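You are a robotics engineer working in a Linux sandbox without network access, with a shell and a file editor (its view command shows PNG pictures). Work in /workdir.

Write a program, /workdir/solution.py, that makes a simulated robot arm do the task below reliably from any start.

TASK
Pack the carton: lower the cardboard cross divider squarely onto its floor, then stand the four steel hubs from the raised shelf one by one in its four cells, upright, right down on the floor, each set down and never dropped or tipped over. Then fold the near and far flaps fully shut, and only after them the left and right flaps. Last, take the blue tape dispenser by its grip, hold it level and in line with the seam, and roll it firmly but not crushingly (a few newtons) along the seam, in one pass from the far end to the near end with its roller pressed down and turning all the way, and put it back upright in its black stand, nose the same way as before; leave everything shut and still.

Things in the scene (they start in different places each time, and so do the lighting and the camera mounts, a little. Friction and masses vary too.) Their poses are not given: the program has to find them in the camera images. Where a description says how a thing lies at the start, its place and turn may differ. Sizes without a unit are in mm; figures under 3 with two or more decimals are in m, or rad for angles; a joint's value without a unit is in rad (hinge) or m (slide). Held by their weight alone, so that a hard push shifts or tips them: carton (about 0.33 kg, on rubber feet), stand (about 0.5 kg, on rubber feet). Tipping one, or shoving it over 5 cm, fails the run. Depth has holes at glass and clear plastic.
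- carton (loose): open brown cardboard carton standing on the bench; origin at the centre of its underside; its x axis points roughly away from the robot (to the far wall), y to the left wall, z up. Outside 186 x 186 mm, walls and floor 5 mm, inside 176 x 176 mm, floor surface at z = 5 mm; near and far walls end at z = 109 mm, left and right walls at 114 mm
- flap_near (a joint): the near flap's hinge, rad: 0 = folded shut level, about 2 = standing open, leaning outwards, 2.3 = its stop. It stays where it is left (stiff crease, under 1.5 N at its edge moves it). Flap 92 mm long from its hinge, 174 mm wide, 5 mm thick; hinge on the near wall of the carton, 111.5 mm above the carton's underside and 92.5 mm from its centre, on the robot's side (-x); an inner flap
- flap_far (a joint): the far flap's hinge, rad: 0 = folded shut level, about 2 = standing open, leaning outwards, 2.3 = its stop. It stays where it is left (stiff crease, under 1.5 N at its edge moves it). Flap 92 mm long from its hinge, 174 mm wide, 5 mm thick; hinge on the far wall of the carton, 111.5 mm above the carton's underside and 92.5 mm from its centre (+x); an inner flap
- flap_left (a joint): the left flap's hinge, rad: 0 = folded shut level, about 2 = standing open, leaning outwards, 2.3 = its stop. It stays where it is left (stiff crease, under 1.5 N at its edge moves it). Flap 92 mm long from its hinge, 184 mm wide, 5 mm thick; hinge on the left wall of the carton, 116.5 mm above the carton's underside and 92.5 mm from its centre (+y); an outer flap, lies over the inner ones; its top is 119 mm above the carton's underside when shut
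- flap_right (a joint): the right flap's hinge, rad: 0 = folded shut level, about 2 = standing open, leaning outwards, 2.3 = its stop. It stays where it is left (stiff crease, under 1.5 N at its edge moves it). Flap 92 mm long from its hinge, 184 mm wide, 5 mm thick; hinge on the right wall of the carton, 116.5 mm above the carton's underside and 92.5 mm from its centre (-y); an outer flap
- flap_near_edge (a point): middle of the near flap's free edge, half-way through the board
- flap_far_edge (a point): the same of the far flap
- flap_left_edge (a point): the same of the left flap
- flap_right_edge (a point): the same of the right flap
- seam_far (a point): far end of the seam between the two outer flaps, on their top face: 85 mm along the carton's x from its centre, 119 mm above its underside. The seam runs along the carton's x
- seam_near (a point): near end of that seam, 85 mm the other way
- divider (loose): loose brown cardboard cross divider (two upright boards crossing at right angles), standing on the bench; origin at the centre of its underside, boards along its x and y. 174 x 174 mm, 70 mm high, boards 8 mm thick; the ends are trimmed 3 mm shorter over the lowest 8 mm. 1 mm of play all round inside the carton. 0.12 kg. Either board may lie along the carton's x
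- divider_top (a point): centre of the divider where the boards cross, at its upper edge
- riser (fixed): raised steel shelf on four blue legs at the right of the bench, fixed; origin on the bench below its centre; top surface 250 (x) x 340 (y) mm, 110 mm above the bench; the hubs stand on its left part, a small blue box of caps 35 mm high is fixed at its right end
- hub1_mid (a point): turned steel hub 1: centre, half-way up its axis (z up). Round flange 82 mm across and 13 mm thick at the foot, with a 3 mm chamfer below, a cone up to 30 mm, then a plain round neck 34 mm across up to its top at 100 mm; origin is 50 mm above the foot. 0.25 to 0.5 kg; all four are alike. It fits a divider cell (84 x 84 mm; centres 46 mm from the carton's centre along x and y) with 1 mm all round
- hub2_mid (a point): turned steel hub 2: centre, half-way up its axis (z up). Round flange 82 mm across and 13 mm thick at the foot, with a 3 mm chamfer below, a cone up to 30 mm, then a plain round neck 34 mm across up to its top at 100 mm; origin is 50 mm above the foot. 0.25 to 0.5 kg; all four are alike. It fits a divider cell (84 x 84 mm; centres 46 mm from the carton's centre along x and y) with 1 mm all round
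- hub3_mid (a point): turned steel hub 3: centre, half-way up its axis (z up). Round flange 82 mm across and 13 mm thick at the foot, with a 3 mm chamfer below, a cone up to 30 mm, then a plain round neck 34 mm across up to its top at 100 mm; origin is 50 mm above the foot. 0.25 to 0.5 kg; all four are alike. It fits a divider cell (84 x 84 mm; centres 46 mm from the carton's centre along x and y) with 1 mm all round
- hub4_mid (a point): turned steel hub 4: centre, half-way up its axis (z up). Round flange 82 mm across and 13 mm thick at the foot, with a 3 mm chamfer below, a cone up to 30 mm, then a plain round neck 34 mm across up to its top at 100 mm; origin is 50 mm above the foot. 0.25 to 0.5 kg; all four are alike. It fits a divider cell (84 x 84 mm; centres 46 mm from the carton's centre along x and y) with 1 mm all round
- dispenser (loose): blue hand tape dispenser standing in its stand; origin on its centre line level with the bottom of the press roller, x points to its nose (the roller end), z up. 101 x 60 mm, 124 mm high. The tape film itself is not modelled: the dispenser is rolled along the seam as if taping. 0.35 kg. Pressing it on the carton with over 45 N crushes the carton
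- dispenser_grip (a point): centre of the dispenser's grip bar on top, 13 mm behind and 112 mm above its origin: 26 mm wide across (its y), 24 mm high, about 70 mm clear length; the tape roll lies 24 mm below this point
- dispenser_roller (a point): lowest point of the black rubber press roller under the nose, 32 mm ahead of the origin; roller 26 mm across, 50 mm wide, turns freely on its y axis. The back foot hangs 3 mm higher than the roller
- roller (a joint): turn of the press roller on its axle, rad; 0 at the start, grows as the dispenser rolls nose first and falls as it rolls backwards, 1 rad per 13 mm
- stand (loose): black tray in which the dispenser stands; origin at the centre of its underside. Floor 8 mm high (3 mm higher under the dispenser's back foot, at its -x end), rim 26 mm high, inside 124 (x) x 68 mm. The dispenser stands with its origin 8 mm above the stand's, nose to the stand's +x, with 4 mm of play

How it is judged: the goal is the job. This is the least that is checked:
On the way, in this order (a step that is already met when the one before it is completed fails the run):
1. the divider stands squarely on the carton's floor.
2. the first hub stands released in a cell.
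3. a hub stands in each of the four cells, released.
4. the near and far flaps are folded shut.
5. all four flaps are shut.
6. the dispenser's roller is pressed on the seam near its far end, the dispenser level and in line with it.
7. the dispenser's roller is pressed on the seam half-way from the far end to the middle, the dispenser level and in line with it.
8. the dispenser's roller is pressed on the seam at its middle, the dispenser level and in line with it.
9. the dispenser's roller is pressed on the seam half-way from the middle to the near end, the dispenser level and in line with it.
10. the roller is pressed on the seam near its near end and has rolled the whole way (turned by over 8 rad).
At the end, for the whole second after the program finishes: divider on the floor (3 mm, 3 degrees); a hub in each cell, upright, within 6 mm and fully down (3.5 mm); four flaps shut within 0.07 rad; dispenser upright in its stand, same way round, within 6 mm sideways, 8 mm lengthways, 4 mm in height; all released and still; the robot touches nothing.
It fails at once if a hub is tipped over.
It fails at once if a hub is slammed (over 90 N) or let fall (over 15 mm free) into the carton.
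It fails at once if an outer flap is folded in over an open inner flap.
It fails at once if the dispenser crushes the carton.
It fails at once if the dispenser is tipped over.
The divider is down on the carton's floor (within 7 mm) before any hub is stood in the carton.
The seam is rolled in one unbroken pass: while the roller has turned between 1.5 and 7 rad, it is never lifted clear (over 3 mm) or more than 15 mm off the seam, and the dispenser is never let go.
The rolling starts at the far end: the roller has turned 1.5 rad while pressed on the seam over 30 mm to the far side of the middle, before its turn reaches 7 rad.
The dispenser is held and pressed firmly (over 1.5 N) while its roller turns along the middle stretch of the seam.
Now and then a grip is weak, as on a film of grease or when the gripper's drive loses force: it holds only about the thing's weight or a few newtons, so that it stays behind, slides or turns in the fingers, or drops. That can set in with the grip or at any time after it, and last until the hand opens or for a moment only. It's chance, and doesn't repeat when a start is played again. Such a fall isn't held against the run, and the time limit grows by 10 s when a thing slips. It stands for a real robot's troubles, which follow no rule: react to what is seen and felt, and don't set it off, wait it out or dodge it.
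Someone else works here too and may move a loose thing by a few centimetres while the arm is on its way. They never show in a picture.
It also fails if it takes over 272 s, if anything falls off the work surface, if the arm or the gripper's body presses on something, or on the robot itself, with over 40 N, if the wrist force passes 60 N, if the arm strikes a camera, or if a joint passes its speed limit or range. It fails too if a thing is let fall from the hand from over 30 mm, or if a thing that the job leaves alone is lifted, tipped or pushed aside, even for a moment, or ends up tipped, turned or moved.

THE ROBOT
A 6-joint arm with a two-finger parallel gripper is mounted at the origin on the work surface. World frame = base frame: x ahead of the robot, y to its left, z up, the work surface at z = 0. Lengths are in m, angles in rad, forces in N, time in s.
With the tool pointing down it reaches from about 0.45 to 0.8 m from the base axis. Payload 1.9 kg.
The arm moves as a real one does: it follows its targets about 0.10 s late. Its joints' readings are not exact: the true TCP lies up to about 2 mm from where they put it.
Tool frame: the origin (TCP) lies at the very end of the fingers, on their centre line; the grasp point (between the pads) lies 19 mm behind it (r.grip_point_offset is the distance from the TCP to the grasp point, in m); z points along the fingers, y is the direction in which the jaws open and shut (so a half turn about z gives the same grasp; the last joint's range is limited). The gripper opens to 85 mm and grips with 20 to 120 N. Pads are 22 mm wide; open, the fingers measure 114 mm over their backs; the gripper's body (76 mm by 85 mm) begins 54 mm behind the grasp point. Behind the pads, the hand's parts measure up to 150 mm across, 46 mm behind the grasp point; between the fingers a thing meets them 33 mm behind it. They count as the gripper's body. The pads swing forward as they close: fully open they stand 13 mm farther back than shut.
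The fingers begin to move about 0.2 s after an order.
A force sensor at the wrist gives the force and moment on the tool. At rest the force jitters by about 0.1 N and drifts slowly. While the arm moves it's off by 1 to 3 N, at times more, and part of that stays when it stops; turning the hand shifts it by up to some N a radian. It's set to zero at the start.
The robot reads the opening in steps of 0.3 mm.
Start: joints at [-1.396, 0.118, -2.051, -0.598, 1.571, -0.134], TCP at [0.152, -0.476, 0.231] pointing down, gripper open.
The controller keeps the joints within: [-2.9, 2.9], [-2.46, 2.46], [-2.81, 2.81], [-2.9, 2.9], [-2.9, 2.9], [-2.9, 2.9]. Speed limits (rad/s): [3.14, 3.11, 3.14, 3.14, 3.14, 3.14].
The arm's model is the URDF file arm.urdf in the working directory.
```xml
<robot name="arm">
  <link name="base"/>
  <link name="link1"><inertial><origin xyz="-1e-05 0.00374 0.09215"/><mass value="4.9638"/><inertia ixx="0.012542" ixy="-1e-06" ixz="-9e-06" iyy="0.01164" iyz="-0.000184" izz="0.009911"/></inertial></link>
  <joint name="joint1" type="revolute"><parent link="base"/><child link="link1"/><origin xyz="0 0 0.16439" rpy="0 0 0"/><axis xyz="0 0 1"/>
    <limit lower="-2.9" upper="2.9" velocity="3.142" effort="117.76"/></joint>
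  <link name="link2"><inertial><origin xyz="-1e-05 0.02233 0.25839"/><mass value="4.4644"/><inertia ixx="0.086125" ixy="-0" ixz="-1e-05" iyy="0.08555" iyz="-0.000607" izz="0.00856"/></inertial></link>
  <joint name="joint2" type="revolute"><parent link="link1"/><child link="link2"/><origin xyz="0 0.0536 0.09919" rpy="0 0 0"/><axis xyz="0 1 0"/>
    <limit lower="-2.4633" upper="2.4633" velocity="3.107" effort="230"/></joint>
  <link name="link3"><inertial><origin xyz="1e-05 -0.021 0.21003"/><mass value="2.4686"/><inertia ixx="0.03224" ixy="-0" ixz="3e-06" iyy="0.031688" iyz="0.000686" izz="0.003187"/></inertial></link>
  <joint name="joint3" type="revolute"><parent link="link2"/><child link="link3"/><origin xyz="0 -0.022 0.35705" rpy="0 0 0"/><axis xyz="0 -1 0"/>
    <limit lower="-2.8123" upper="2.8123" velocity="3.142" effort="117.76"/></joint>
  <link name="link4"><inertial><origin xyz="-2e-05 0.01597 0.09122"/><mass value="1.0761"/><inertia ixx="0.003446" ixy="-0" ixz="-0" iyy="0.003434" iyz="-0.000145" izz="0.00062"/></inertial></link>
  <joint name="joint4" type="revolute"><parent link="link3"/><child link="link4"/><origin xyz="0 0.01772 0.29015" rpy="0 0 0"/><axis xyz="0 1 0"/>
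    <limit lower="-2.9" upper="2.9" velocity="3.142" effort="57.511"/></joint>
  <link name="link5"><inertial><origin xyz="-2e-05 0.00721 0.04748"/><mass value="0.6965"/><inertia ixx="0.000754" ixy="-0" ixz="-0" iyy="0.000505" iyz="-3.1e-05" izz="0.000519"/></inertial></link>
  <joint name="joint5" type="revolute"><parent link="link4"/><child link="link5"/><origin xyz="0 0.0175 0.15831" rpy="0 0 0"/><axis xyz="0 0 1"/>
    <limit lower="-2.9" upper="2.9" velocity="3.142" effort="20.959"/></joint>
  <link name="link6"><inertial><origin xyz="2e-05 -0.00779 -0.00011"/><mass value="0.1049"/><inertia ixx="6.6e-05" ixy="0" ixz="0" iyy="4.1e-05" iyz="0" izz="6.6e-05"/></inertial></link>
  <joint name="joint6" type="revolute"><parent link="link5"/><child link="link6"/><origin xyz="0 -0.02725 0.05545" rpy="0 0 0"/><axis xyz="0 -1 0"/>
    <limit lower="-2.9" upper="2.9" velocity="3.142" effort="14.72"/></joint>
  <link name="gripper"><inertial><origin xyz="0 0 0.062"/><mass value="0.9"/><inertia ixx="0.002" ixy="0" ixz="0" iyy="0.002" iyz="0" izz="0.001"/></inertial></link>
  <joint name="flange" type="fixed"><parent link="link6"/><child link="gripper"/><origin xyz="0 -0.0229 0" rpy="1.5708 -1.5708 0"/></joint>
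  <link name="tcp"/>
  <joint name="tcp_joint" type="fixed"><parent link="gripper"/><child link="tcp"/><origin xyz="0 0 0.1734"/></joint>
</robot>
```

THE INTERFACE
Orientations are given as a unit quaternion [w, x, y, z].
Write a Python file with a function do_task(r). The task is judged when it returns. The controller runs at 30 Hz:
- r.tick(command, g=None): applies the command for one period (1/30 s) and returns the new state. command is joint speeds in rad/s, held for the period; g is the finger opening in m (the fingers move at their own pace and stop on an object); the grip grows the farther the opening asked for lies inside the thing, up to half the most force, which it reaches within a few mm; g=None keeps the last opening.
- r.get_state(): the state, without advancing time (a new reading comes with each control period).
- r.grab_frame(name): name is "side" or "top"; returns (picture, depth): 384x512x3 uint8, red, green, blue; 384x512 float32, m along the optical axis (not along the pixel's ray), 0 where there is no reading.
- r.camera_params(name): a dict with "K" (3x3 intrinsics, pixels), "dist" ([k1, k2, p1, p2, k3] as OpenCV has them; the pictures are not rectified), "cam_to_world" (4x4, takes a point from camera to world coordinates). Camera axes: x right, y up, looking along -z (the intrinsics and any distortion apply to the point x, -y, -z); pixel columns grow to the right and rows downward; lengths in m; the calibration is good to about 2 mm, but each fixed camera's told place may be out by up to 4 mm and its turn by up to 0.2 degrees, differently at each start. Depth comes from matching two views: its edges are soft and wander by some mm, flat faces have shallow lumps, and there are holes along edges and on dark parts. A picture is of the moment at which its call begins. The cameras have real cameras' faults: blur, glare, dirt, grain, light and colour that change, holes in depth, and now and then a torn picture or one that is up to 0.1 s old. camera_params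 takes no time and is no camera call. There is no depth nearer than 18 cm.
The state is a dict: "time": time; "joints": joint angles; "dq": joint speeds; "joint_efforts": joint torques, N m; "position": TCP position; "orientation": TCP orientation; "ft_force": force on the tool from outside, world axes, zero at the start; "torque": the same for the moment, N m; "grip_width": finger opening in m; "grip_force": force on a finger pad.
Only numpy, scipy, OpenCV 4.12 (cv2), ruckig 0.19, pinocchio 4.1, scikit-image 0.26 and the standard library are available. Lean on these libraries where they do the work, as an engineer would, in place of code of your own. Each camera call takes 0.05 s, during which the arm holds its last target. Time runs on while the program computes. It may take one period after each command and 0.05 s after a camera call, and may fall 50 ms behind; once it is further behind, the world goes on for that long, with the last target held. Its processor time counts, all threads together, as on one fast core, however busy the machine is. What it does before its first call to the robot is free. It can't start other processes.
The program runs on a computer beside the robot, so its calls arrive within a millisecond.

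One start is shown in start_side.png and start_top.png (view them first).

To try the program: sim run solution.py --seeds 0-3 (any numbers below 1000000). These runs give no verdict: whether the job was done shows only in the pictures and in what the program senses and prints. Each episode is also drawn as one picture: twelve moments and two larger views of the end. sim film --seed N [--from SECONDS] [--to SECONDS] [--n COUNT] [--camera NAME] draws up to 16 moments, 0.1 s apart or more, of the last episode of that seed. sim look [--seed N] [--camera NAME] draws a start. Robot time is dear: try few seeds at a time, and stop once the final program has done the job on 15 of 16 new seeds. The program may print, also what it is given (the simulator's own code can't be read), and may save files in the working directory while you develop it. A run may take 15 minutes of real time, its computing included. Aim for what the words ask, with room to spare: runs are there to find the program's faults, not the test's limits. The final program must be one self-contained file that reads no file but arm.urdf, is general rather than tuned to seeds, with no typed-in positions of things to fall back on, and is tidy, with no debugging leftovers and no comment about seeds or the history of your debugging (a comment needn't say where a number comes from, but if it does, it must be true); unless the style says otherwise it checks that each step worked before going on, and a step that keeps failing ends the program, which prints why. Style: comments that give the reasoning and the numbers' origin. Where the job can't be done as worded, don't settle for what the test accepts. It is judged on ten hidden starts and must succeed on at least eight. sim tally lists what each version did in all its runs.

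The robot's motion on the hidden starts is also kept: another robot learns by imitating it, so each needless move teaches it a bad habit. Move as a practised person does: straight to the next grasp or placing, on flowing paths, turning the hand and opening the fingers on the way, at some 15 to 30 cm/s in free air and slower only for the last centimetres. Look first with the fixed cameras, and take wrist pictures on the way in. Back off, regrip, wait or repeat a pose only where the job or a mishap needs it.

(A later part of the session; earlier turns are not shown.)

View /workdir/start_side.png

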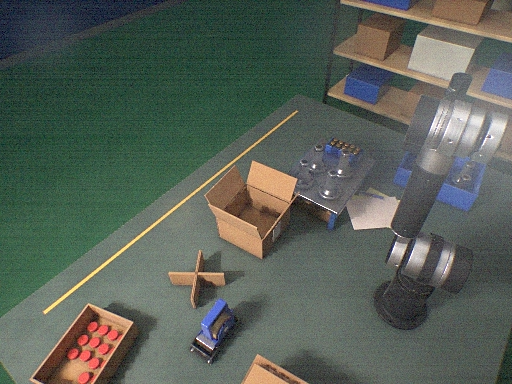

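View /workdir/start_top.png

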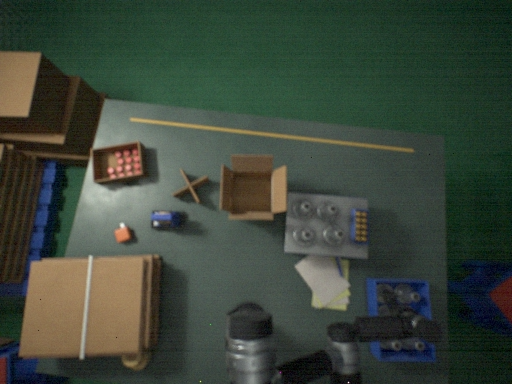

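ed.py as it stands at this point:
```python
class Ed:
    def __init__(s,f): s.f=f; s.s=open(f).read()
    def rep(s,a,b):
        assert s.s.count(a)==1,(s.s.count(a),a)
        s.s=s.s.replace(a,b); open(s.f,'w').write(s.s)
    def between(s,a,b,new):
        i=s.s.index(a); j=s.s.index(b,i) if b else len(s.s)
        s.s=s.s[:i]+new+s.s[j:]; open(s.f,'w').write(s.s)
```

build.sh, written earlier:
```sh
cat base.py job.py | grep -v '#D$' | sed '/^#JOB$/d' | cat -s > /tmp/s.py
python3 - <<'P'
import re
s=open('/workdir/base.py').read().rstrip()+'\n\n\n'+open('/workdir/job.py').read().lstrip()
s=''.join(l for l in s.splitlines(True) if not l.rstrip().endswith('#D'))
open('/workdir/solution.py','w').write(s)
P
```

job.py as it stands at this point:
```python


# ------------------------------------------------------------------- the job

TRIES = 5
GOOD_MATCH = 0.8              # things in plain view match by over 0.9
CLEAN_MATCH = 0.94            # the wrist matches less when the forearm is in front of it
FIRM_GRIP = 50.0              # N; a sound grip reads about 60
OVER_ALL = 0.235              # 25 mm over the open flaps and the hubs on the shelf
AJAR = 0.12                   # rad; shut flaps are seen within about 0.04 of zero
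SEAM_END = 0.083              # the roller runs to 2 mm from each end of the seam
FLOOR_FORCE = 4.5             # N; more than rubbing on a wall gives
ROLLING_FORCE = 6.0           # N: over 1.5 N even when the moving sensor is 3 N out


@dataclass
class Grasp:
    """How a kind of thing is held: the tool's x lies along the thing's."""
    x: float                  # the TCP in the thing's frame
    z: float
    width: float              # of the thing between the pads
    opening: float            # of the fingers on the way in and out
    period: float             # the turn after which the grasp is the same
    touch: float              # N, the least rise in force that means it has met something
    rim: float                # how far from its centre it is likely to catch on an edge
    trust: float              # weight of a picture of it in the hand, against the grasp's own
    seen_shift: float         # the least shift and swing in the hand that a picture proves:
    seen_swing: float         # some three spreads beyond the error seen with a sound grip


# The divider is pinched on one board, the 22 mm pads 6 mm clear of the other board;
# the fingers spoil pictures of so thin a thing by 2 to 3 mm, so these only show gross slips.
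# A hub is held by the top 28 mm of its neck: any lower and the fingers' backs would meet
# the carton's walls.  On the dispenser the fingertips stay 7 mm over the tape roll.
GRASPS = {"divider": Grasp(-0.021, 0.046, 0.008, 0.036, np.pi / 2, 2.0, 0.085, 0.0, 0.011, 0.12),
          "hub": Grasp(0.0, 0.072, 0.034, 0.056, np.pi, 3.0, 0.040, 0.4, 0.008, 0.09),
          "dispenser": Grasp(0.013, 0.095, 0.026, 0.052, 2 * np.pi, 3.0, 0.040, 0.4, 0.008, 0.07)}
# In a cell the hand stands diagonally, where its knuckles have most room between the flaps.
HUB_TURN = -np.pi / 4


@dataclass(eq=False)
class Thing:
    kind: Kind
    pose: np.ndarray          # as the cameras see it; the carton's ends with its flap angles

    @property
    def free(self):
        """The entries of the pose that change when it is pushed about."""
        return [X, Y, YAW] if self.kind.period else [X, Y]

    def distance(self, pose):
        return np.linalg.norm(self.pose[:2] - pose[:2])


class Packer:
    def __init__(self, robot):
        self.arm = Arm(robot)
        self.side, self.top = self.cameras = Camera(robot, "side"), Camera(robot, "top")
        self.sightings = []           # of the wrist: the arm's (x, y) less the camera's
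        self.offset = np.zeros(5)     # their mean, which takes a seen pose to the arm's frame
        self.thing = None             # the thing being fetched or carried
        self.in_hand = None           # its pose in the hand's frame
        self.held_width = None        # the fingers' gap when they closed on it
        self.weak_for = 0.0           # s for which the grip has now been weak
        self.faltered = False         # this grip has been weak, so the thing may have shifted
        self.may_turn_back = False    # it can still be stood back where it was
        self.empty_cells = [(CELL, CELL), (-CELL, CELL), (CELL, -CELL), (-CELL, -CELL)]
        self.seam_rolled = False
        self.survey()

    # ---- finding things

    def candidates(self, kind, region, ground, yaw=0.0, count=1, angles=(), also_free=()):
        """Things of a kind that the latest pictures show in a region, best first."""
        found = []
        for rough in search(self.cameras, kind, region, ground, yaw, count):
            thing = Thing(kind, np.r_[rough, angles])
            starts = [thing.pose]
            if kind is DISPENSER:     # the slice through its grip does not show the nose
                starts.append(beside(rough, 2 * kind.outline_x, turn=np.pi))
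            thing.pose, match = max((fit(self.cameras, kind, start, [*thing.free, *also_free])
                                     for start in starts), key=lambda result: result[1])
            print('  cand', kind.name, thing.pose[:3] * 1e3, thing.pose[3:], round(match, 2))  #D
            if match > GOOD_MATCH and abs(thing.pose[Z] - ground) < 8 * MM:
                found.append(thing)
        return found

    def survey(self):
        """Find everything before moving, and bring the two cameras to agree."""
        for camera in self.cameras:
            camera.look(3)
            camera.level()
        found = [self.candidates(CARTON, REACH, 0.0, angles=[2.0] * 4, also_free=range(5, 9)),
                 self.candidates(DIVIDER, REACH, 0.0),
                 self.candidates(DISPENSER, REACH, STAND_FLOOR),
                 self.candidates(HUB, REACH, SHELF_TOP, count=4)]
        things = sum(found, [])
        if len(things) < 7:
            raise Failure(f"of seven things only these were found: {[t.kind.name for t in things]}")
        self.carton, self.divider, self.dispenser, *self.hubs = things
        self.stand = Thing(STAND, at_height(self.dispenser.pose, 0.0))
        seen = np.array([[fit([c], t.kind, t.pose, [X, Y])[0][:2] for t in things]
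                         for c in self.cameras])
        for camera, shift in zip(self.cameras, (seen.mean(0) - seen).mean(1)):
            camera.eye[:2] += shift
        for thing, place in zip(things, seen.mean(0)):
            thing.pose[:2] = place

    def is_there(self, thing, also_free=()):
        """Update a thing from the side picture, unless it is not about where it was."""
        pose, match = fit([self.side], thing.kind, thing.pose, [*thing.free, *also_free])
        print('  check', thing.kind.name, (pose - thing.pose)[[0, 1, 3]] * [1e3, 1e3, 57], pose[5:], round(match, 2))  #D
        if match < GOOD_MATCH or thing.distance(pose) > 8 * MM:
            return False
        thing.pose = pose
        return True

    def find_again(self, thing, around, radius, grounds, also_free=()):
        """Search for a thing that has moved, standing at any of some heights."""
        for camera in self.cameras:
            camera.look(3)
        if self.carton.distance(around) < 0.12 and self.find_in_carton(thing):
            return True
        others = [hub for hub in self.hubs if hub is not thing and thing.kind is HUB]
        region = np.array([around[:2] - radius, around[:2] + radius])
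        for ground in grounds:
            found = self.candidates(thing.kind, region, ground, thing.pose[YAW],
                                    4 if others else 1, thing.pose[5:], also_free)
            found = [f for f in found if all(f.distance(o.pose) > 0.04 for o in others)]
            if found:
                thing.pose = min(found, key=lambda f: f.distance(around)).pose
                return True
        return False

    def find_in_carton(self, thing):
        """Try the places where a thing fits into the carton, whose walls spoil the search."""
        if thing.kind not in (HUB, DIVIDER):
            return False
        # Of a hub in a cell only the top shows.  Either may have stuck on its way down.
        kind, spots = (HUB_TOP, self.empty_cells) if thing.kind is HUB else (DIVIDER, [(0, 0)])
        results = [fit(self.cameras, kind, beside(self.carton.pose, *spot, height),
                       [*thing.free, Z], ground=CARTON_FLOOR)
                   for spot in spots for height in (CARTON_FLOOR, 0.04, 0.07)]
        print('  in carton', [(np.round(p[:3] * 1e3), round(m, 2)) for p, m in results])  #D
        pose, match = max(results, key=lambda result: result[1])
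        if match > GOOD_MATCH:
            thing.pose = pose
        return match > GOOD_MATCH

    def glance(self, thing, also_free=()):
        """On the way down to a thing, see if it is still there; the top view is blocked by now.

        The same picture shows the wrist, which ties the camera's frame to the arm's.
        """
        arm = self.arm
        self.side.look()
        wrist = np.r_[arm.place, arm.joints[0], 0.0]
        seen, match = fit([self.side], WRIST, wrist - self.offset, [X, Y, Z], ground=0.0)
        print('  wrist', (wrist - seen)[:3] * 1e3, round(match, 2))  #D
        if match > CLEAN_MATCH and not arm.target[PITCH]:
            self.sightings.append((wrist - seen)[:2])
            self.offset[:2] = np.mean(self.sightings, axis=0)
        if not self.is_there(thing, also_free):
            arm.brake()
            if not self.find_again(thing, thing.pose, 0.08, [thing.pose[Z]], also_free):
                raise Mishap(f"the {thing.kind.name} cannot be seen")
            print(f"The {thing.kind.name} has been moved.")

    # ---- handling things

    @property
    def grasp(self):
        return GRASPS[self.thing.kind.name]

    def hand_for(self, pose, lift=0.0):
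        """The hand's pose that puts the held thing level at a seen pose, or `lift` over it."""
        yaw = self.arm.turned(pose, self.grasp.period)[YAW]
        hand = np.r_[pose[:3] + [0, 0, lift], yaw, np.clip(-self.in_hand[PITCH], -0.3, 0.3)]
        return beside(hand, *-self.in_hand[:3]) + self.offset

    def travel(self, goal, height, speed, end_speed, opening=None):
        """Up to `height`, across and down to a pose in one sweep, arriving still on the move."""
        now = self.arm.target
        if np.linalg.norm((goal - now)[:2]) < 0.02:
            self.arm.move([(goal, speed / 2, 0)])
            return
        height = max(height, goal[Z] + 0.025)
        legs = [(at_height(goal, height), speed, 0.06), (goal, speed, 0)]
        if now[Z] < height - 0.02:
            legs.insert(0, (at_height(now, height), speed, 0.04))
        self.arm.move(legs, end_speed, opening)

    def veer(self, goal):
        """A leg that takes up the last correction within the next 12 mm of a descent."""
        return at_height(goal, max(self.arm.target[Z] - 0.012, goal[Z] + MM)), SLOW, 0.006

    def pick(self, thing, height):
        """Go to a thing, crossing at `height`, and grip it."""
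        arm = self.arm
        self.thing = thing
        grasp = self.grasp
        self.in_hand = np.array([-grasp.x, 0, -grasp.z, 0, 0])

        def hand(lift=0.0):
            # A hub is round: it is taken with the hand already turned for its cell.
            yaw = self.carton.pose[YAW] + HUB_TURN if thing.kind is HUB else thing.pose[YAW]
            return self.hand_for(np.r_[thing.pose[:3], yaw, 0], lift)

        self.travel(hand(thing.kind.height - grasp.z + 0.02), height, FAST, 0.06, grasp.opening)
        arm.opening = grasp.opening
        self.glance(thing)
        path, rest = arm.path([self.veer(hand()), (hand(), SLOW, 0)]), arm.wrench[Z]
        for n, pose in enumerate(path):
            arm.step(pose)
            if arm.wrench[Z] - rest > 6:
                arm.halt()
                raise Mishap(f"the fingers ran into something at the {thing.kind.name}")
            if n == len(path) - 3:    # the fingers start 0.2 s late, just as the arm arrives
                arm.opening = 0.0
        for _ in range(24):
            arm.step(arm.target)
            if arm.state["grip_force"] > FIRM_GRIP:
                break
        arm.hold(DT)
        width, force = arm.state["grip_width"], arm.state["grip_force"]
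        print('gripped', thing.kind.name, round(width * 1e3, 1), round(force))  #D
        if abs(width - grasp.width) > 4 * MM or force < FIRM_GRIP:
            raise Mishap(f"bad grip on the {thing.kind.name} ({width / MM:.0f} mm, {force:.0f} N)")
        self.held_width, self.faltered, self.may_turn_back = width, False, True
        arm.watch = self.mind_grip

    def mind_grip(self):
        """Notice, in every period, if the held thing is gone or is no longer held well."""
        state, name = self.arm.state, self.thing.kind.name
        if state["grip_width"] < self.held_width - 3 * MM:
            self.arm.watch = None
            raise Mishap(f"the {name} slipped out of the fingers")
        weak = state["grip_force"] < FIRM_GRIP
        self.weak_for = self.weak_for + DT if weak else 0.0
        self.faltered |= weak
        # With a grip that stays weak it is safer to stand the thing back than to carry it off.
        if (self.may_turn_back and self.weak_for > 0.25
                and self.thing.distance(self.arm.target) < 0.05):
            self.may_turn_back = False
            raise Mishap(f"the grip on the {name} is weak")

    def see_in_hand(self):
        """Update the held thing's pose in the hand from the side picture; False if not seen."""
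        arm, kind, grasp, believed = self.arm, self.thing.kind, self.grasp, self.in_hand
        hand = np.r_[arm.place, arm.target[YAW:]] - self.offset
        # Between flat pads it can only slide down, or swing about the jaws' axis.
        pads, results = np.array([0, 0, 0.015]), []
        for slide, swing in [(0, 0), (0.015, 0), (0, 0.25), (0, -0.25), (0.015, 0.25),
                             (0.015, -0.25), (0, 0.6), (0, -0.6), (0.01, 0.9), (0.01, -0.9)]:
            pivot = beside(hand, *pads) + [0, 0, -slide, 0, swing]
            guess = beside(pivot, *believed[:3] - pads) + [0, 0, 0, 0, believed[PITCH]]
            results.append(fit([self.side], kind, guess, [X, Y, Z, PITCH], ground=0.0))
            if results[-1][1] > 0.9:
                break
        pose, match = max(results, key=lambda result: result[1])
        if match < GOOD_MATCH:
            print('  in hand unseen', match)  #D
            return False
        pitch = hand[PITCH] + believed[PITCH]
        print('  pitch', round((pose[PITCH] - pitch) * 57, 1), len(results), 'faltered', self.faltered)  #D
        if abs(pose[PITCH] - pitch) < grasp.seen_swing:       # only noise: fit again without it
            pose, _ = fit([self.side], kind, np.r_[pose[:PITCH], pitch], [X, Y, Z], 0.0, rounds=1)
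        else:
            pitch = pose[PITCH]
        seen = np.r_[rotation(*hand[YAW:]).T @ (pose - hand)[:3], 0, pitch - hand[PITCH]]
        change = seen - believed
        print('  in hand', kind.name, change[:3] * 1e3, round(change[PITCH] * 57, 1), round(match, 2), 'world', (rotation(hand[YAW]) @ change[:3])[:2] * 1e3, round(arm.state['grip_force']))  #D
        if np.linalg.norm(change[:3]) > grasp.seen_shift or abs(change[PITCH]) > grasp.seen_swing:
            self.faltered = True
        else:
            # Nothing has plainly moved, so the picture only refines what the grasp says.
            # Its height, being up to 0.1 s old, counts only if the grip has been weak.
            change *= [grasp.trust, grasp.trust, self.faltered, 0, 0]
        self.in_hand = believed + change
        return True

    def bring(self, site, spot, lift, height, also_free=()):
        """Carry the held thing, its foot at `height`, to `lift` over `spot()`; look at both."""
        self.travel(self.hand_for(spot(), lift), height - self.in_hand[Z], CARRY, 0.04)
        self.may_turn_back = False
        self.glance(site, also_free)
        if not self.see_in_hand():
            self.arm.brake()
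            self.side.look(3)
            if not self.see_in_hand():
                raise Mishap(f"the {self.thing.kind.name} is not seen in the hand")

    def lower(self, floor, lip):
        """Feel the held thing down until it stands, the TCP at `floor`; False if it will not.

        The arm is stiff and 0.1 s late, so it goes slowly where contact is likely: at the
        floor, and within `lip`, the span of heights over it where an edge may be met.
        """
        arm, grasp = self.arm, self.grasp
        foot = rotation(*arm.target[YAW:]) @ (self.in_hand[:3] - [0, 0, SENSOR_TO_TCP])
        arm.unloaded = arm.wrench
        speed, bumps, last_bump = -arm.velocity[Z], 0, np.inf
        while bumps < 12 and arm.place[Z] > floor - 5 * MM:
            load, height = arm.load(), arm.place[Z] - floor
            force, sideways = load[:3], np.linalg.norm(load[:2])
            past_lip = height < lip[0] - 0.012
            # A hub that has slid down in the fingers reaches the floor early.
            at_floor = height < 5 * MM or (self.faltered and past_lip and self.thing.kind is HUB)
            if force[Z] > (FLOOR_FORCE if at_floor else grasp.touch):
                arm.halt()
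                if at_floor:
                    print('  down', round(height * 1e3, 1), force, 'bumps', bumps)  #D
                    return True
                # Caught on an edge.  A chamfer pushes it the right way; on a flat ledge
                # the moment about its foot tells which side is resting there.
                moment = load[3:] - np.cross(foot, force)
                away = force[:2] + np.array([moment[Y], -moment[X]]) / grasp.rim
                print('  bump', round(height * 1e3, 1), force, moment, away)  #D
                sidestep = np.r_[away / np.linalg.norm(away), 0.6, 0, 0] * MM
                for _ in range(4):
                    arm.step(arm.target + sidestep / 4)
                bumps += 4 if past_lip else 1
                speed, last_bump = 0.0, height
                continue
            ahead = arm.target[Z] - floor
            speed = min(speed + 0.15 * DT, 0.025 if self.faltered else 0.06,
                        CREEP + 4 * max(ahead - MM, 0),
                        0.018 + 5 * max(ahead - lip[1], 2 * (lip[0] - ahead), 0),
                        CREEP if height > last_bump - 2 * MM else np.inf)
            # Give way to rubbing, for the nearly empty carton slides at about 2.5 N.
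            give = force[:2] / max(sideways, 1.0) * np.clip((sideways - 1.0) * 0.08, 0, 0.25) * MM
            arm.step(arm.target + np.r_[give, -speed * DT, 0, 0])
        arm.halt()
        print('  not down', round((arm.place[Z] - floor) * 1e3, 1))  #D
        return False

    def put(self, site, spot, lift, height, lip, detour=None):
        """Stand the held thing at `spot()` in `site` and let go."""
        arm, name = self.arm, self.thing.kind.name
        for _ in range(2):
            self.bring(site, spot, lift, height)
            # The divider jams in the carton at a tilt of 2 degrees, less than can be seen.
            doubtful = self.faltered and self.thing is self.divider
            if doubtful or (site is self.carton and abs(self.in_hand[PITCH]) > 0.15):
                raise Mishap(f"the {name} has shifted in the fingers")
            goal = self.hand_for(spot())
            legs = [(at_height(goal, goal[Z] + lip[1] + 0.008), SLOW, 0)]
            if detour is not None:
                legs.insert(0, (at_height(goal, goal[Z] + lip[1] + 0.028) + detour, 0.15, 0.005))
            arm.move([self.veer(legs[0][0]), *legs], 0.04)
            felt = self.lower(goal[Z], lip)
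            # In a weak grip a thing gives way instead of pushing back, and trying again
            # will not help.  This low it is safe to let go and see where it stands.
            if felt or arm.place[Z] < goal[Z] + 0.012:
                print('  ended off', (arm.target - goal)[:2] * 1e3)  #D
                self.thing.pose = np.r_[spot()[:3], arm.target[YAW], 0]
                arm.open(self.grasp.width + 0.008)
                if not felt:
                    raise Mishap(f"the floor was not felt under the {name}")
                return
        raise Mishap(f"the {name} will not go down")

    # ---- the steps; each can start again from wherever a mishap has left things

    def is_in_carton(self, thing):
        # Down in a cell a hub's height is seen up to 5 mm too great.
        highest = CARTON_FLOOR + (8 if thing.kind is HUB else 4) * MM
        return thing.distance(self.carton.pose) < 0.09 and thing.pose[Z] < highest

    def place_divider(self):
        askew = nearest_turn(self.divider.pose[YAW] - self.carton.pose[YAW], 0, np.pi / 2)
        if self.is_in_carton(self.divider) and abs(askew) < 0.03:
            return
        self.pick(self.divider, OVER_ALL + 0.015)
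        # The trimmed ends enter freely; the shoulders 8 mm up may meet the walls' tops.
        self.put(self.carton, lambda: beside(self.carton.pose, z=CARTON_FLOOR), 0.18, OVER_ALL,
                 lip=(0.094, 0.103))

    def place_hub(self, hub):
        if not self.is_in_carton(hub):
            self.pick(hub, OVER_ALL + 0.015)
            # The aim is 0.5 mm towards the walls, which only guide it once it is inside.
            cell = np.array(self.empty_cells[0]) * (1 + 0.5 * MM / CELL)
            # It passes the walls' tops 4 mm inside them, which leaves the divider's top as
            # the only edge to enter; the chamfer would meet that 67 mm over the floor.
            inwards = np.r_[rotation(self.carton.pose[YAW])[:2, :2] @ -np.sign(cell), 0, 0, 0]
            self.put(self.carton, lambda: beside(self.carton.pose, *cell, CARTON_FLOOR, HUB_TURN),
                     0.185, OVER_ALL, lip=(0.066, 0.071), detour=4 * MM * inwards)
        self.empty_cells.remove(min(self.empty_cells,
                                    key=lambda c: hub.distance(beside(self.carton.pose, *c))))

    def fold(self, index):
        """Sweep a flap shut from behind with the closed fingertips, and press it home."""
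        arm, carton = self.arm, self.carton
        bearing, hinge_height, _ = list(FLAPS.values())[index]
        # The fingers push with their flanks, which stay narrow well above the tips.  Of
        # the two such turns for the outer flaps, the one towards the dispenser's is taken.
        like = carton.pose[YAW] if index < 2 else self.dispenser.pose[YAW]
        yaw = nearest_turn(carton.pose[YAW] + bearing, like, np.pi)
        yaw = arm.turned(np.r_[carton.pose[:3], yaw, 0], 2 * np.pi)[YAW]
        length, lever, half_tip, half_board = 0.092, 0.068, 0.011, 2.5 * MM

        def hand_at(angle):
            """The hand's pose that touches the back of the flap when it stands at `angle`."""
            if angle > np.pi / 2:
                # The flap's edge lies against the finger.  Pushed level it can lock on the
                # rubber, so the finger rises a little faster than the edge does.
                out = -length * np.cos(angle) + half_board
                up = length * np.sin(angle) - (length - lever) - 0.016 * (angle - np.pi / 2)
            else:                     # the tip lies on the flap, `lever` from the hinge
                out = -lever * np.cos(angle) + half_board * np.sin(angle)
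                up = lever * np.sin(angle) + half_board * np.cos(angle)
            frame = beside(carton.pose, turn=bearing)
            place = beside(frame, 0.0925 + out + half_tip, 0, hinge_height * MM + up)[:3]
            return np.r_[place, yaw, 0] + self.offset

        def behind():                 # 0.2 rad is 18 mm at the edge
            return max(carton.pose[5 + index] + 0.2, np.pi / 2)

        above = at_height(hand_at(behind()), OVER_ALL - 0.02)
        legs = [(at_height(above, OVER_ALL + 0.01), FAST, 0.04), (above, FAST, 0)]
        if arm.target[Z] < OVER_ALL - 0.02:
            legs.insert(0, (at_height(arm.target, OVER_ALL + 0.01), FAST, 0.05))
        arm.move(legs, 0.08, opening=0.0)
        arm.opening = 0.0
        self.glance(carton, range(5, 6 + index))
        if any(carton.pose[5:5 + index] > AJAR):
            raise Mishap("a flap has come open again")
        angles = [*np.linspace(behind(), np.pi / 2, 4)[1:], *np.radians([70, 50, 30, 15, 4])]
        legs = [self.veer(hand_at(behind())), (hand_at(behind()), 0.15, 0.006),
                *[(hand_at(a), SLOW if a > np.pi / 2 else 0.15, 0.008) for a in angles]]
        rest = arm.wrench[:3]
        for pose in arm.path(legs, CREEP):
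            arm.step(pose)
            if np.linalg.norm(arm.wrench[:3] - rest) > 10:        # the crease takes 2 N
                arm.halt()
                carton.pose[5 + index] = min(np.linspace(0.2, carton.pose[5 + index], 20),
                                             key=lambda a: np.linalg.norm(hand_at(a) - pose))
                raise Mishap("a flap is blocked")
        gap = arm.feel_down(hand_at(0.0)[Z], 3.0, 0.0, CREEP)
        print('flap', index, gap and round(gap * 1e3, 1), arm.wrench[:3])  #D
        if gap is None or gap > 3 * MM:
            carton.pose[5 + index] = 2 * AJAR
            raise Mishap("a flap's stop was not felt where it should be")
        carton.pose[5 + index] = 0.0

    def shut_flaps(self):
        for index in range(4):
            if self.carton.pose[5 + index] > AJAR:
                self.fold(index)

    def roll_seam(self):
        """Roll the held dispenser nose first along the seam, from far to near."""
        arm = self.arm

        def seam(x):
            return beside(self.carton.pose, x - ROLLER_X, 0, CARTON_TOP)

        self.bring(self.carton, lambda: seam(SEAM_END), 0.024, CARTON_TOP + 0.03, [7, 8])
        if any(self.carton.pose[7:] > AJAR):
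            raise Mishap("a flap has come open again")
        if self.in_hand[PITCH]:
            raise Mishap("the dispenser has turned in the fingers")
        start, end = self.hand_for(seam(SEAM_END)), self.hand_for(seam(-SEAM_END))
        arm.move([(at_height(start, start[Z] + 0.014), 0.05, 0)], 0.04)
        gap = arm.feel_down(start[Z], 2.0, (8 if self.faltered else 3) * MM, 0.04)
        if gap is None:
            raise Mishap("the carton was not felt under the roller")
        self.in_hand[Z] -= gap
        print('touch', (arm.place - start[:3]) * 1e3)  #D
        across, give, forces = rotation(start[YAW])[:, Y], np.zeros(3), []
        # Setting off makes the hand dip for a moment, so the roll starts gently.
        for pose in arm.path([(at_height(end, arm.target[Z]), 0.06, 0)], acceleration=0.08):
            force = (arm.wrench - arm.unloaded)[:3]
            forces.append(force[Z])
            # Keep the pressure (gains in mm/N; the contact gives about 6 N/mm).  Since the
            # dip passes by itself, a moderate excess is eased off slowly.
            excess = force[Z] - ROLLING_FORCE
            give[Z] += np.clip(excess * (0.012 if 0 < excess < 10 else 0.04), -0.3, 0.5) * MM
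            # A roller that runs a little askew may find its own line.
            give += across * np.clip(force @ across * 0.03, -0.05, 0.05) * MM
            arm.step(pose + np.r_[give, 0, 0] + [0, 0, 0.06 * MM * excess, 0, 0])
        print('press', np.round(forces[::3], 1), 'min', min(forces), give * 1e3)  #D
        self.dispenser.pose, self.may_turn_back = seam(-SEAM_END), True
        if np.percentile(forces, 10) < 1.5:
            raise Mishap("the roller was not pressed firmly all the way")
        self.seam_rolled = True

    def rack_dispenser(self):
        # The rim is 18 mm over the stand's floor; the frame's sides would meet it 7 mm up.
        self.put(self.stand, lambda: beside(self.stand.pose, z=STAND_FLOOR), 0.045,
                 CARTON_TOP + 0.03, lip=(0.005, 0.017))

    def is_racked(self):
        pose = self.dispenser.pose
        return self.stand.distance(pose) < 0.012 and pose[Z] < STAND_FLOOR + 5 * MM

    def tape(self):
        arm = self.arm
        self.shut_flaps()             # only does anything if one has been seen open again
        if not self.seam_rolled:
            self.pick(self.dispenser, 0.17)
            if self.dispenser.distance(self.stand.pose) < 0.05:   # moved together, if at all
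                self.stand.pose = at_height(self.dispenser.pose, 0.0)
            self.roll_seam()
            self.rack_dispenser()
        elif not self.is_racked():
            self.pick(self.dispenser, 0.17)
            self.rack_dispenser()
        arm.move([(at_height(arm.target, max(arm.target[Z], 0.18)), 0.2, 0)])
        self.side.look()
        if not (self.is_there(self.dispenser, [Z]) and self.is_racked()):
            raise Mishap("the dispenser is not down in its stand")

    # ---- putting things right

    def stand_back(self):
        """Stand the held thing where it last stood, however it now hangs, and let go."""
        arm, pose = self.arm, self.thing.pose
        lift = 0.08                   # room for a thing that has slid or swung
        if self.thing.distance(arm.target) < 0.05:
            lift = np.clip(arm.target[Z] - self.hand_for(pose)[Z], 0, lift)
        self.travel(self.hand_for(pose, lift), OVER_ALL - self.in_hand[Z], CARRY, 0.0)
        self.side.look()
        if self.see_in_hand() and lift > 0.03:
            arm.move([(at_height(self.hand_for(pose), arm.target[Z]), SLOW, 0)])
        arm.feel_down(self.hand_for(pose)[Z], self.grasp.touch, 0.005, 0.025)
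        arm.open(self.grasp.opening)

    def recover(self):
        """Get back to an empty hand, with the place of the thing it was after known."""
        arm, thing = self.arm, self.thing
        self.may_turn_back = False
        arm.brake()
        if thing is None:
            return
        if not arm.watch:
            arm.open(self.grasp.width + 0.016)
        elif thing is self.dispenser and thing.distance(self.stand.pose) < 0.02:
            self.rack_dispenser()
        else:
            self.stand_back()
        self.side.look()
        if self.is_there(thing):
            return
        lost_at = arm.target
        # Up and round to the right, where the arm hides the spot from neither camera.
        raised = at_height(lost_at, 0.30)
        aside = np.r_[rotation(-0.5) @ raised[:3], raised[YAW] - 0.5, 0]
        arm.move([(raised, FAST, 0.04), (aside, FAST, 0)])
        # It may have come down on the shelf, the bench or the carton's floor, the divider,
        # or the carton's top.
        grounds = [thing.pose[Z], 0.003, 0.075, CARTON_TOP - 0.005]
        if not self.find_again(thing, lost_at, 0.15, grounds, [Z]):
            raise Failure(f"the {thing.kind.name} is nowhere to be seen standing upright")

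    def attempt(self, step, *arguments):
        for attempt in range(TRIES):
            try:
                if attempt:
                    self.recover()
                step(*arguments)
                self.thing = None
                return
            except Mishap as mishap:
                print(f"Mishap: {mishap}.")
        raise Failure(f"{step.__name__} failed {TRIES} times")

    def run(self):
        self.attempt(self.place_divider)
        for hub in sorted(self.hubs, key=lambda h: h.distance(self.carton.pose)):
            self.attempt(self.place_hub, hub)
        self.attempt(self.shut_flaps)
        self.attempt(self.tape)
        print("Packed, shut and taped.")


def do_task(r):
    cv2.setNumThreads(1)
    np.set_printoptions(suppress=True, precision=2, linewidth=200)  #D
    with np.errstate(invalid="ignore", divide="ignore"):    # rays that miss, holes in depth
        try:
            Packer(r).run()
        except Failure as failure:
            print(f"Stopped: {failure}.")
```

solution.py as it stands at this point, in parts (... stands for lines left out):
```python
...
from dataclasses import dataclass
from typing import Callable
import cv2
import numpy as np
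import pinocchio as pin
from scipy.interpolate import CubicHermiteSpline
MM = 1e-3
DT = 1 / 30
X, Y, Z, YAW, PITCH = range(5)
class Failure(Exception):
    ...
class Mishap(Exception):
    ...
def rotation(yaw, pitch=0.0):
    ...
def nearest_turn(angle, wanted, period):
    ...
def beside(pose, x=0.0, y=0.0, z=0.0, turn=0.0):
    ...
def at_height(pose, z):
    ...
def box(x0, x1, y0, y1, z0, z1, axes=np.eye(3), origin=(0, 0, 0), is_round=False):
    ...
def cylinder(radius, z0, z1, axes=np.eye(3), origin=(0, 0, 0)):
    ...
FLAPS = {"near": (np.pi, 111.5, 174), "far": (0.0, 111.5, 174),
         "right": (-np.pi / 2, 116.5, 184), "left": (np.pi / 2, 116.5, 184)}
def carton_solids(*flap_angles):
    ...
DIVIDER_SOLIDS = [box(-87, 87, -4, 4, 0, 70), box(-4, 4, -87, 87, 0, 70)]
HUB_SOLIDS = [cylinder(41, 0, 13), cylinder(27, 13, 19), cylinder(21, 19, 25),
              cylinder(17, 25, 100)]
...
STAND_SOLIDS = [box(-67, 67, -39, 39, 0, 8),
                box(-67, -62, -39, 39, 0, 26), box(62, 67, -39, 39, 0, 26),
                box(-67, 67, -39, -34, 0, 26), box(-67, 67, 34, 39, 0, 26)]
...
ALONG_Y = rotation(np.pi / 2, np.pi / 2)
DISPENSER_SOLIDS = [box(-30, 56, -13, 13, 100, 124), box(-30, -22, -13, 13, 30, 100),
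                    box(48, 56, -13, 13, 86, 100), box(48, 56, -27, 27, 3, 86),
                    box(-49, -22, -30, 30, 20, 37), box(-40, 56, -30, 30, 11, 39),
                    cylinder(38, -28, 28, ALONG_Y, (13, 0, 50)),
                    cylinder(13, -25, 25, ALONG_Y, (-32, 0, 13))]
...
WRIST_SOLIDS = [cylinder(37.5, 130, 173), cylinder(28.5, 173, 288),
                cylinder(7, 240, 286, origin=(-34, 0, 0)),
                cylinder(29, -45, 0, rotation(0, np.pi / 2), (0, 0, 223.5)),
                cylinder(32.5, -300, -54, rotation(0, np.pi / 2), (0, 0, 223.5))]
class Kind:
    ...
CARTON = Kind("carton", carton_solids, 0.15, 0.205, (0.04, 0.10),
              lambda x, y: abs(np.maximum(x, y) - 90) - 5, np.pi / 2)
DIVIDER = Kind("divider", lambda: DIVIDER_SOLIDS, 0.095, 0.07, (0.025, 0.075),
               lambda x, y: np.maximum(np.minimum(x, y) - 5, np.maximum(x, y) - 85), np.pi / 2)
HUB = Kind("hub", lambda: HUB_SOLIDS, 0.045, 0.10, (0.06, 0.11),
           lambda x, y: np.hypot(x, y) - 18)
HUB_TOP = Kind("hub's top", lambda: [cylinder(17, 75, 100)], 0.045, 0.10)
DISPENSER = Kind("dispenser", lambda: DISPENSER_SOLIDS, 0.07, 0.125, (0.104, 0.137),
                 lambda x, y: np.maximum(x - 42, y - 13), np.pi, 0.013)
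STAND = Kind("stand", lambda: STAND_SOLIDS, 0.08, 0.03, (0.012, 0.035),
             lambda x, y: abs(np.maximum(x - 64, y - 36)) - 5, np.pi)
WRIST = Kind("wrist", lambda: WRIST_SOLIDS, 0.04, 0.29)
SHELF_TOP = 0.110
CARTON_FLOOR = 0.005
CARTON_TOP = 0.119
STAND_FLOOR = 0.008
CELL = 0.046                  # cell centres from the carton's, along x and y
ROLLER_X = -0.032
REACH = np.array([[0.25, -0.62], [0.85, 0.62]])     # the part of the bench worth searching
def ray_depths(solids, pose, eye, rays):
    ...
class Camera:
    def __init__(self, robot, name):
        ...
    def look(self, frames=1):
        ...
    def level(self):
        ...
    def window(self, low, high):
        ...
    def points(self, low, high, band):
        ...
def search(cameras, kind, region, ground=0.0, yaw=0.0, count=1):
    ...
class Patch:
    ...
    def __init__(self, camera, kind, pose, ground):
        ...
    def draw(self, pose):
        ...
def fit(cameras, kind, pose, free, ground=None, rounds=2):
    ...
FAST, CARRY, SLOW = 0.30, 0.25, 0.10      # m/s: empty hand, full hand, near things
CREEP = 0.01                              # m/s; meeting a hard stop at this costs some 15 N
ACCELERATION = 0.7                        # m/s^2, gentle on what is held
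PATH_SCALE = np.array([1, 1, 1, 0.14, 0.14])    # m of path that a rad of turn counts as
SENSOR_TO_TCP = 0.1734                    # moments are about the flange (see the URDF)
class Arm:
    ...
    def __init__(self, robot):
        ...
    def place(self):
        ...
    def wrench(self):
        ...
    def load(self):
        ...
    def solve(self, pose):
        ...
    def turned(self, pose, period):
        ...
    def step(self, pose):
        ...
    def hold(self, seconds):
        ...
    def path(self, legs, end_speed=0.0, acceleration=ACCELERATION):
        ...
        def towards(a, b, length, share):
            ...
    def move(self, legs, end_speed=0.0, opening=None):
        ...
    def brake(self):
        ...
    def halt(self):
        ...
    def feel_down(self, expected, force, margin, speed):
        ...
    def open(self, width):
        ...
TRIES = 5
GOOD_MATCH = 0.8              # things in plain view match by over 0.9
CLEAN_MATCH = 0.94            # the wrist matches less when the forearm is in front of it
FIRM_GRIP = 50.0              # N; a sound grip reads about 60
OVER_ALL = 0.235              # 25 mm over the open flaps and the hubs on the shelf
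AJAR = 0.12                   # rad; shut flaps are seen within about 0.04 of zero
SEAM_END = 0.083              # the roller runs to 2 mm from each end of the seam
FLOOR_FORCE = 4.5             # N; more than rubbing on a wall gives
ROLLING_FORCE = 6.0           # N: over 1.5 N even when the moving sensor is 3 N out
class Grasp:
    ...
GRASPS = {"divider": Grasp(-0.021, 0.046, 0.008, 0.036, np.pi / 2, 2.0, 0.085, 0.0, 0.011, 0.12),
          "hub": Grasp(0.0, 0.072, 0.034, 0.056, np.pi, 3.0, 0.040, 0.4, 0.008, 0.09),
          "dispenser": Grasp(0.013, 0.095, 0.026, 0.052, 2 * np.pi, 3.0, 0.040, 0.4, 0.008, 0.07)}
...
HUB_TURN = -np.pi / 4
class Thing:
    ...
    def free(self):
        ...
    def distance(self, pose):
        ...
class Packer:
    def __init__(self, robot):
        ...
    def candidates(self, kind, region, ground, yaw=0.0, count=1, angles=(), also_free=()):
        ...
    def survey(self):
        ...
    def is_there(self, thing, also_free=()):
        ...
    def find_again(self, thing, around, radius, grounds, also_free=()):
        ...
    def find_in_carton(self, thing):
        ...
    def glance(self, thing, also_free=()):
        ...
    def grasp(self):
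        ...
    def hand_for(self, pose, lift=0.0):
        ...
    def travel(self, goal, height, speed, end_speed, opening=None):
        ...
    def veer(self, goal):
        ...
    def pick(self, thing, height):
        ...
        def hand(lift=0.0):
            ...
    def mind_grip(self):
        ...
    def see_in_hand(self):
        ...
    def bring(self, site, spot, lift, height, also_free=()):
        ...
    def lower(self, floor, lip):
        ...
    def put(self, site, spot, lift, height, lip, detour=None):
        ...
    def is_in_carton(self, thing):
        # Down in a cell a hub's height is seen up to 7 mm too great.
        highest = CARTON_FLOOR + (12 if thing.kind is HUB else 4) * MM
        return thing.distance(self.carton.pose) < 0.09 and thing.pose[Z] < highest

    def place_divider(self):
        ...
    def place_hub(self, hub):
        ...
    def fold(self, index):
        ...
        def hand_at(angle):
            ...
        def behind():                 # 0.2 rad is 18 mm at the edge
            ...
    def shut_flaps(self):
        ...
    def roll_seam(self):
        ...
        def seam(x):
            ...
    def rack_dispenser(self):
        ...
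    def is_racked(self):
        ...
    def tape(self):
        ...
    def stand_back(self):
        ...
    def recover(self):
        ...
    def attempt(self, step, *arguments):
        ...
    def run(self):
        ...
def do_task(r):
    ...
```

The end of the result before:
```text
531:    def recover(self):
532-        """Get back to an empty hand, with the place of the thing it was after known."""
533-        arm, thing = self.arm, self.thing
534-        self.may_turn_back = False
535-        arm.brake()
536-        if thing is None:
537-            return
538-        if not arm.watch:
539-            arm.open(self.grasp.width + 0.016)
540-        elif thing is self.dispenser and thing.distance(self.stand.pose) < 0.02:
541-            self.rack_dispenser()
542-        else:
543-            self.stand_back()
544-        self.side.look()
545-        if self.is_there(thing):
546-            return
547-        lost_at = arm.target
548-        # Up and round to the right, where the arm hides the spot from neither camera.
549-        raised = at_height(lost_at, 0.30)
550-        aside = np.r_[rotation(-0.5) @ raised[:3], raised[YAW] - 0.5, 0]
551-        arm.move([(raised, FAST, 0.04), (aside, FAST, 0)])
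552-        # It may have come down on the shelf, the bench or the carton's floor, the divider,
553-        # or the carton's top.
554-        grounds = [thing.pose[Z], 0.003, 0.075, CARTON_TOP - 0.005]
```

```bash
cd /workdir && cp inj.py inj2.py && cat > inj.py <<'P'

_see=Packer.see_in_hand; _C={}
def see(s):
    k=s.thing.kind.name; _C[k]=_C.get(k,0)+1
    s.in_hand[2]=-s.grasp.z
    ok=_see(s)
    if (k,_C[k]) in [('divider',1),('hub',2),('dispenser',1),('dispenser',2),('dispenser',4)]:
        s.in_hand[2]=-s.grasp.z-.007; print('INJECT low belief',k)
    return ok
Packer.see_in_hand=see
P
cat base.py job.py log.py inj.py > devi.py; sim run devi.py --seeds 104 > outi.txt 2>&1; grep -vE "wrist|cand|pitch|flap " outi.txt | cut -c1-220
```

```text
seed 104: ran (103.62 s, 0.28 s of it while the program computed)
  printed:
    4.4   check divider [ 0.85 -0.99  0.07] [] 0.97
    5.4 gripped divider 6.7 59
    8.3   check carton [-0.02 -1.24 -0.01] [2.08 1.89 1.93 1.93] 0.96
    8.3   in hand divider [-0.74 -0.9   0.89] 0.0 0.94 world [-0.83 -0.81] 58
    8.3 INJECT low belief divider
    9.9   bump 93.3 [-0.46  0.4   2.21] [-0.07  0.01 -0.03] [-0.35  1.17]
    10.1   bump 92.3 [-0.53  0.82  4.22] [-0.22 -0.07 -0.01] [-1.32  3.43]
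    10.2   bump 92.6 [-0.07  0.93  2.91] [-0.29 -0.03  0.01] [-0.46  4.35]
    13.5   not down -5.5
    13.5   ended off [-0.6   2.73]
    13.7 Mishap: the floor was not felt under the divider.
    14.0   check divider [-4.21  4.61 -1.49] [] 0.69
    16.4   in carton [(array([564., -94.,   8.]), np.float64(0.9)), (array([563., -96.,  31.]), np.float64(0.51)), (array([563., -96.,  67.]), np.float64(0.28))]
    17.5   check hub [-1.02  1.13  0.  ] [] 0.92
    18.4 gripped hub 32.3 61
    20.9   check carton [-0.49  1.02  0.07] [2.08 1.89 1.93 1.93] 0.94
    20.9   in hand hub [ 3.33  0.22 -2.86] 0.0 0.99 world [ 2.26 -2.45] 60
    22.4   bump 67.6 [-1.9   1.85  6.42] [-0.28 -0.04 -0.07] [-2.79  8.78]
    22.6   bump 67.2 [-2.7   0.73  7.9 ] [-0.23 -0.04 -0.09] [-3.7   6.37]
    22.8   bump 67.3 [-0.35 -1.28  3.74] [-0.08 -0.06 -0.01] [-1.79  0.61]
    25.1   down 0.9 [-1.52  0.07  5.99] bumps 3
    25.1   ended off [-1.77  2.18]
    27.9   check hub [ 0.41 -0.51  0.  ] [] 0.99
    28.9 gripped hub 32.3 61
    31.4   check carton [ 0.63 -0.09  0.03] [2.08 1.89 1.93 1.93] 0.95
    31.4   in hand hub [-1.12 -0.1  -2.65] 0.0 1.0 world [-0.78  0.8 ] 60
    31.4 INJECT low belief hub
    33.1   bump 59.9 [-1.98  3.03 10.6 ] [-0.39  0.07 -0.08] [-0.22 12.74]
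    35.7   not down -5.5
    35.7   ended off [0.71 1.  ]
    36.0 Mishap: the floor was not felt under the hub.
    36.3   check hub [-5.22  3.31  0.  ] [] 0.51
    38.6   in carton [(array([521., -46.,  12.]), np.float64(1.0)), (array([522., -46.,  34.]), np.float64(0.58)), (array([523., -47.,  65.]), np.float64(0.2)), (array([ 611., -154.,    1.]), np.float64(0.23)), (array([ 
    40.1   check hub [-1.8  0.1  0. ] [] 0.93
    41.1 gripped hub 32.3 61
    43.6   check carton [0.23 0.47 0.16] [2.08 1.89 1.93 1.93] 0.95
    43.6   in hand hub [-0.44  0.42 -1.23] 0.0 0.99 world [0.05 0.6 ] 60
    46.7   down 0.3 [-1.57 -0.79  4.89] bumps 0
    46.7   ended off [-0.01  4.26]
    49.5   check hub [ 0.31 -3.2   0.  ] [] 0.98
    50.5 gripped hub 32.3 61
    53.0   check carton [-0.33 -0.27  0.28] [2.08 1.89 1.93 1.93] 0.95
    53.0   in hand hub [-2.14 -0.98 -0.34] 0.0 1.0 world [-2.11  1.04] 60
    56.2   down 0.3 [-2.41  0.49  7.79] bumps 0
    56.2   ended off [1.03 2.77]
    58.2   check carton [ 0.82  0.52 -0.06] [2.12 1.89 1.93 1.93] 0.96
    62.7   check carton [-1.   -0.26  0.25] [0.   1.91 1.93 1.93] 0.97
    67.1   check carton [ 0.58 -0.35 -0.34] [ 0.   -0.04  1.89  1.93] 0.98
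    71.2   check carton [ 0.38  0.37 -0.15] [-0.02 -0.03 -0.01  1.88] 0.99
    75.5   check dispenser [ 1.08 -0.37 -1.1 ] [] 0.96
    76.5 gripped dispenser 25.0 61
    79.7   check carton [-0.5   0.27  0.47] [-0.02 -0.03 -0.01 -0.01] 0.99
    79.7   in hand dispenser [-1.17  0.66 -0.87] 0.0 0.93 world [-1.09  0.77] 61
    79.7 INJECT low belief dispenser
    81.1 Mishap: the carton was not felt under the roller.
    84.0   check stand [ 0.86  1.88 -0.97] [] 0.95
    84.0   in hand dispenser [-0.38  0.84 -1.63] 0.0 0.93 world [0.84 0.39] 60
    84.0 INJECT low belief dispenser
    86.2   not down -5.5
    86.2   ended off [0. 0.]
    86.5 Mishap: the floor was not felt under the dispenser.
    86.8   check dispenser [-0.6  -0.23 -1.4 ] [] 0.94
    87.4   check dispenser [ 0.51 -0.23  1.8 ] [] 0.96
    88.5 gripped dispenser 25.3 60
    91.7   check carton [ 0.51  0.3  -0.09] [-0.02 -0.03 -0.   -0.02] 0.98
    91.7   in hand dispenser [-0.96 -0.17 -2.67] 0.0 0.93 world [-0.97 -0.08] 60
    92.8 touch [ 0.53 -0.16  0.24]
    96.4 press [ 3.3  3.4  7.2 10.4  8.6  8.8  8.7  8.7  8.3  6.8  6.1  5.1  4.5  4.9  5.2  4.6  4.6  5.1  5.6  5.7  5.7  6.5  6.7  6.9  6.3  6.4  7.2  7.1  6.6  6.5  6.7  5.5  6.4  6.1  5.9  5.8] min 3.1270747908895506 
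    98.8   check stand [-0.91  0.27 -0.12] [] 0.93
    98.8   in hand dispenser [ 0.01  0.73 -1.92] 0.0 0.93 world [ 0.73 -0.01] 60
    98.8 INJECT low belief dispenser
    101.0   not down -5.5
    101.0   ended off [-0.09 -0.04]
    101.3 Mishap: the floor was not felt under the dispenser.
    101.6   check dispenser [-0.11 -0.23 -3.32] [] 0.96
    102.3   check dispenser [0.01 0.22 1.54] [] 0.97
    102.3 Packed, shut and taped.
seed 104 drawn, picture: /workdir/pics/film_54_104.png
1 run
```

```bash
cd /workdir && python3 - <<'P'
from ed import Ed
j=Ed('job.py')
j.rep("is seen up to 5 mm too great.","is seen up to 7 mm too great.")
j.rep("(8 if thing.kind is HUB else 4) * MM","(12 if thing.kind is HUB else 4) * MM")
P
sh build.sh; python3 -m pyflakes solution.py; awk 'length>100' solution.py; sim run solution.py --seeds 200-203 2>&1 | tee f1.txt
```

```text
seed 200: ran (99.99 s, 0.33 s of it while the program computed)
  peaks (forces smoothed over 0.04 s; joint_speed as a share of its limit): {'wrist_N': 15.36, 'joint_speed': 0.51}
  printed:
    Mishap: the hub slipped out of the fingers.
    Mishap: the roller was not pressed firmly all the way.
    Packed, shut and taped.
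seed 201: ran (93.46 s, 0.31 s of it while the program computed)
  peaks (forces smoothed over 0.04 s; joint_speed as a share of its limit): {'wrist_N': 15.38, 'joint_speed': 0.45}
  printed:
    Mishap: the hub slipped out of the fingers.
    Packed, shut and taped.
seed 202: ran (87.82 s, 0.32 s of it while the program computed)
  peaks (forces smoothed over 0.04 s; joint_speed as a share of its limit): {'wrist_N': 14.07, 'joint_speed': 0.48}
  printed:
    Packed, shut and taped.
seed 203: ran (90.37 s, 0.34 s of it while the program computed)
  peaks (forces smoothed over 0.04 s; joint_speed as a share of its limit): {'wrist_N': 13.74, 'joint_speed': 0.45}; upsets: ['divider was moved 23 mm at 4.5 s']
  printed:
    The divider has been moved.
    Packed, shut and taped.
seed 200 drawn, picture: /workdir/pics/film_58_200.png
seed 201 drawn, picture: /workdir/pics/film_58_201.png
seed 202 drawn, picture: /workdir/pics/film_58_202.png
seed 203 drawn, picture: /workdir/pics/film_58_203.png
4 run
```

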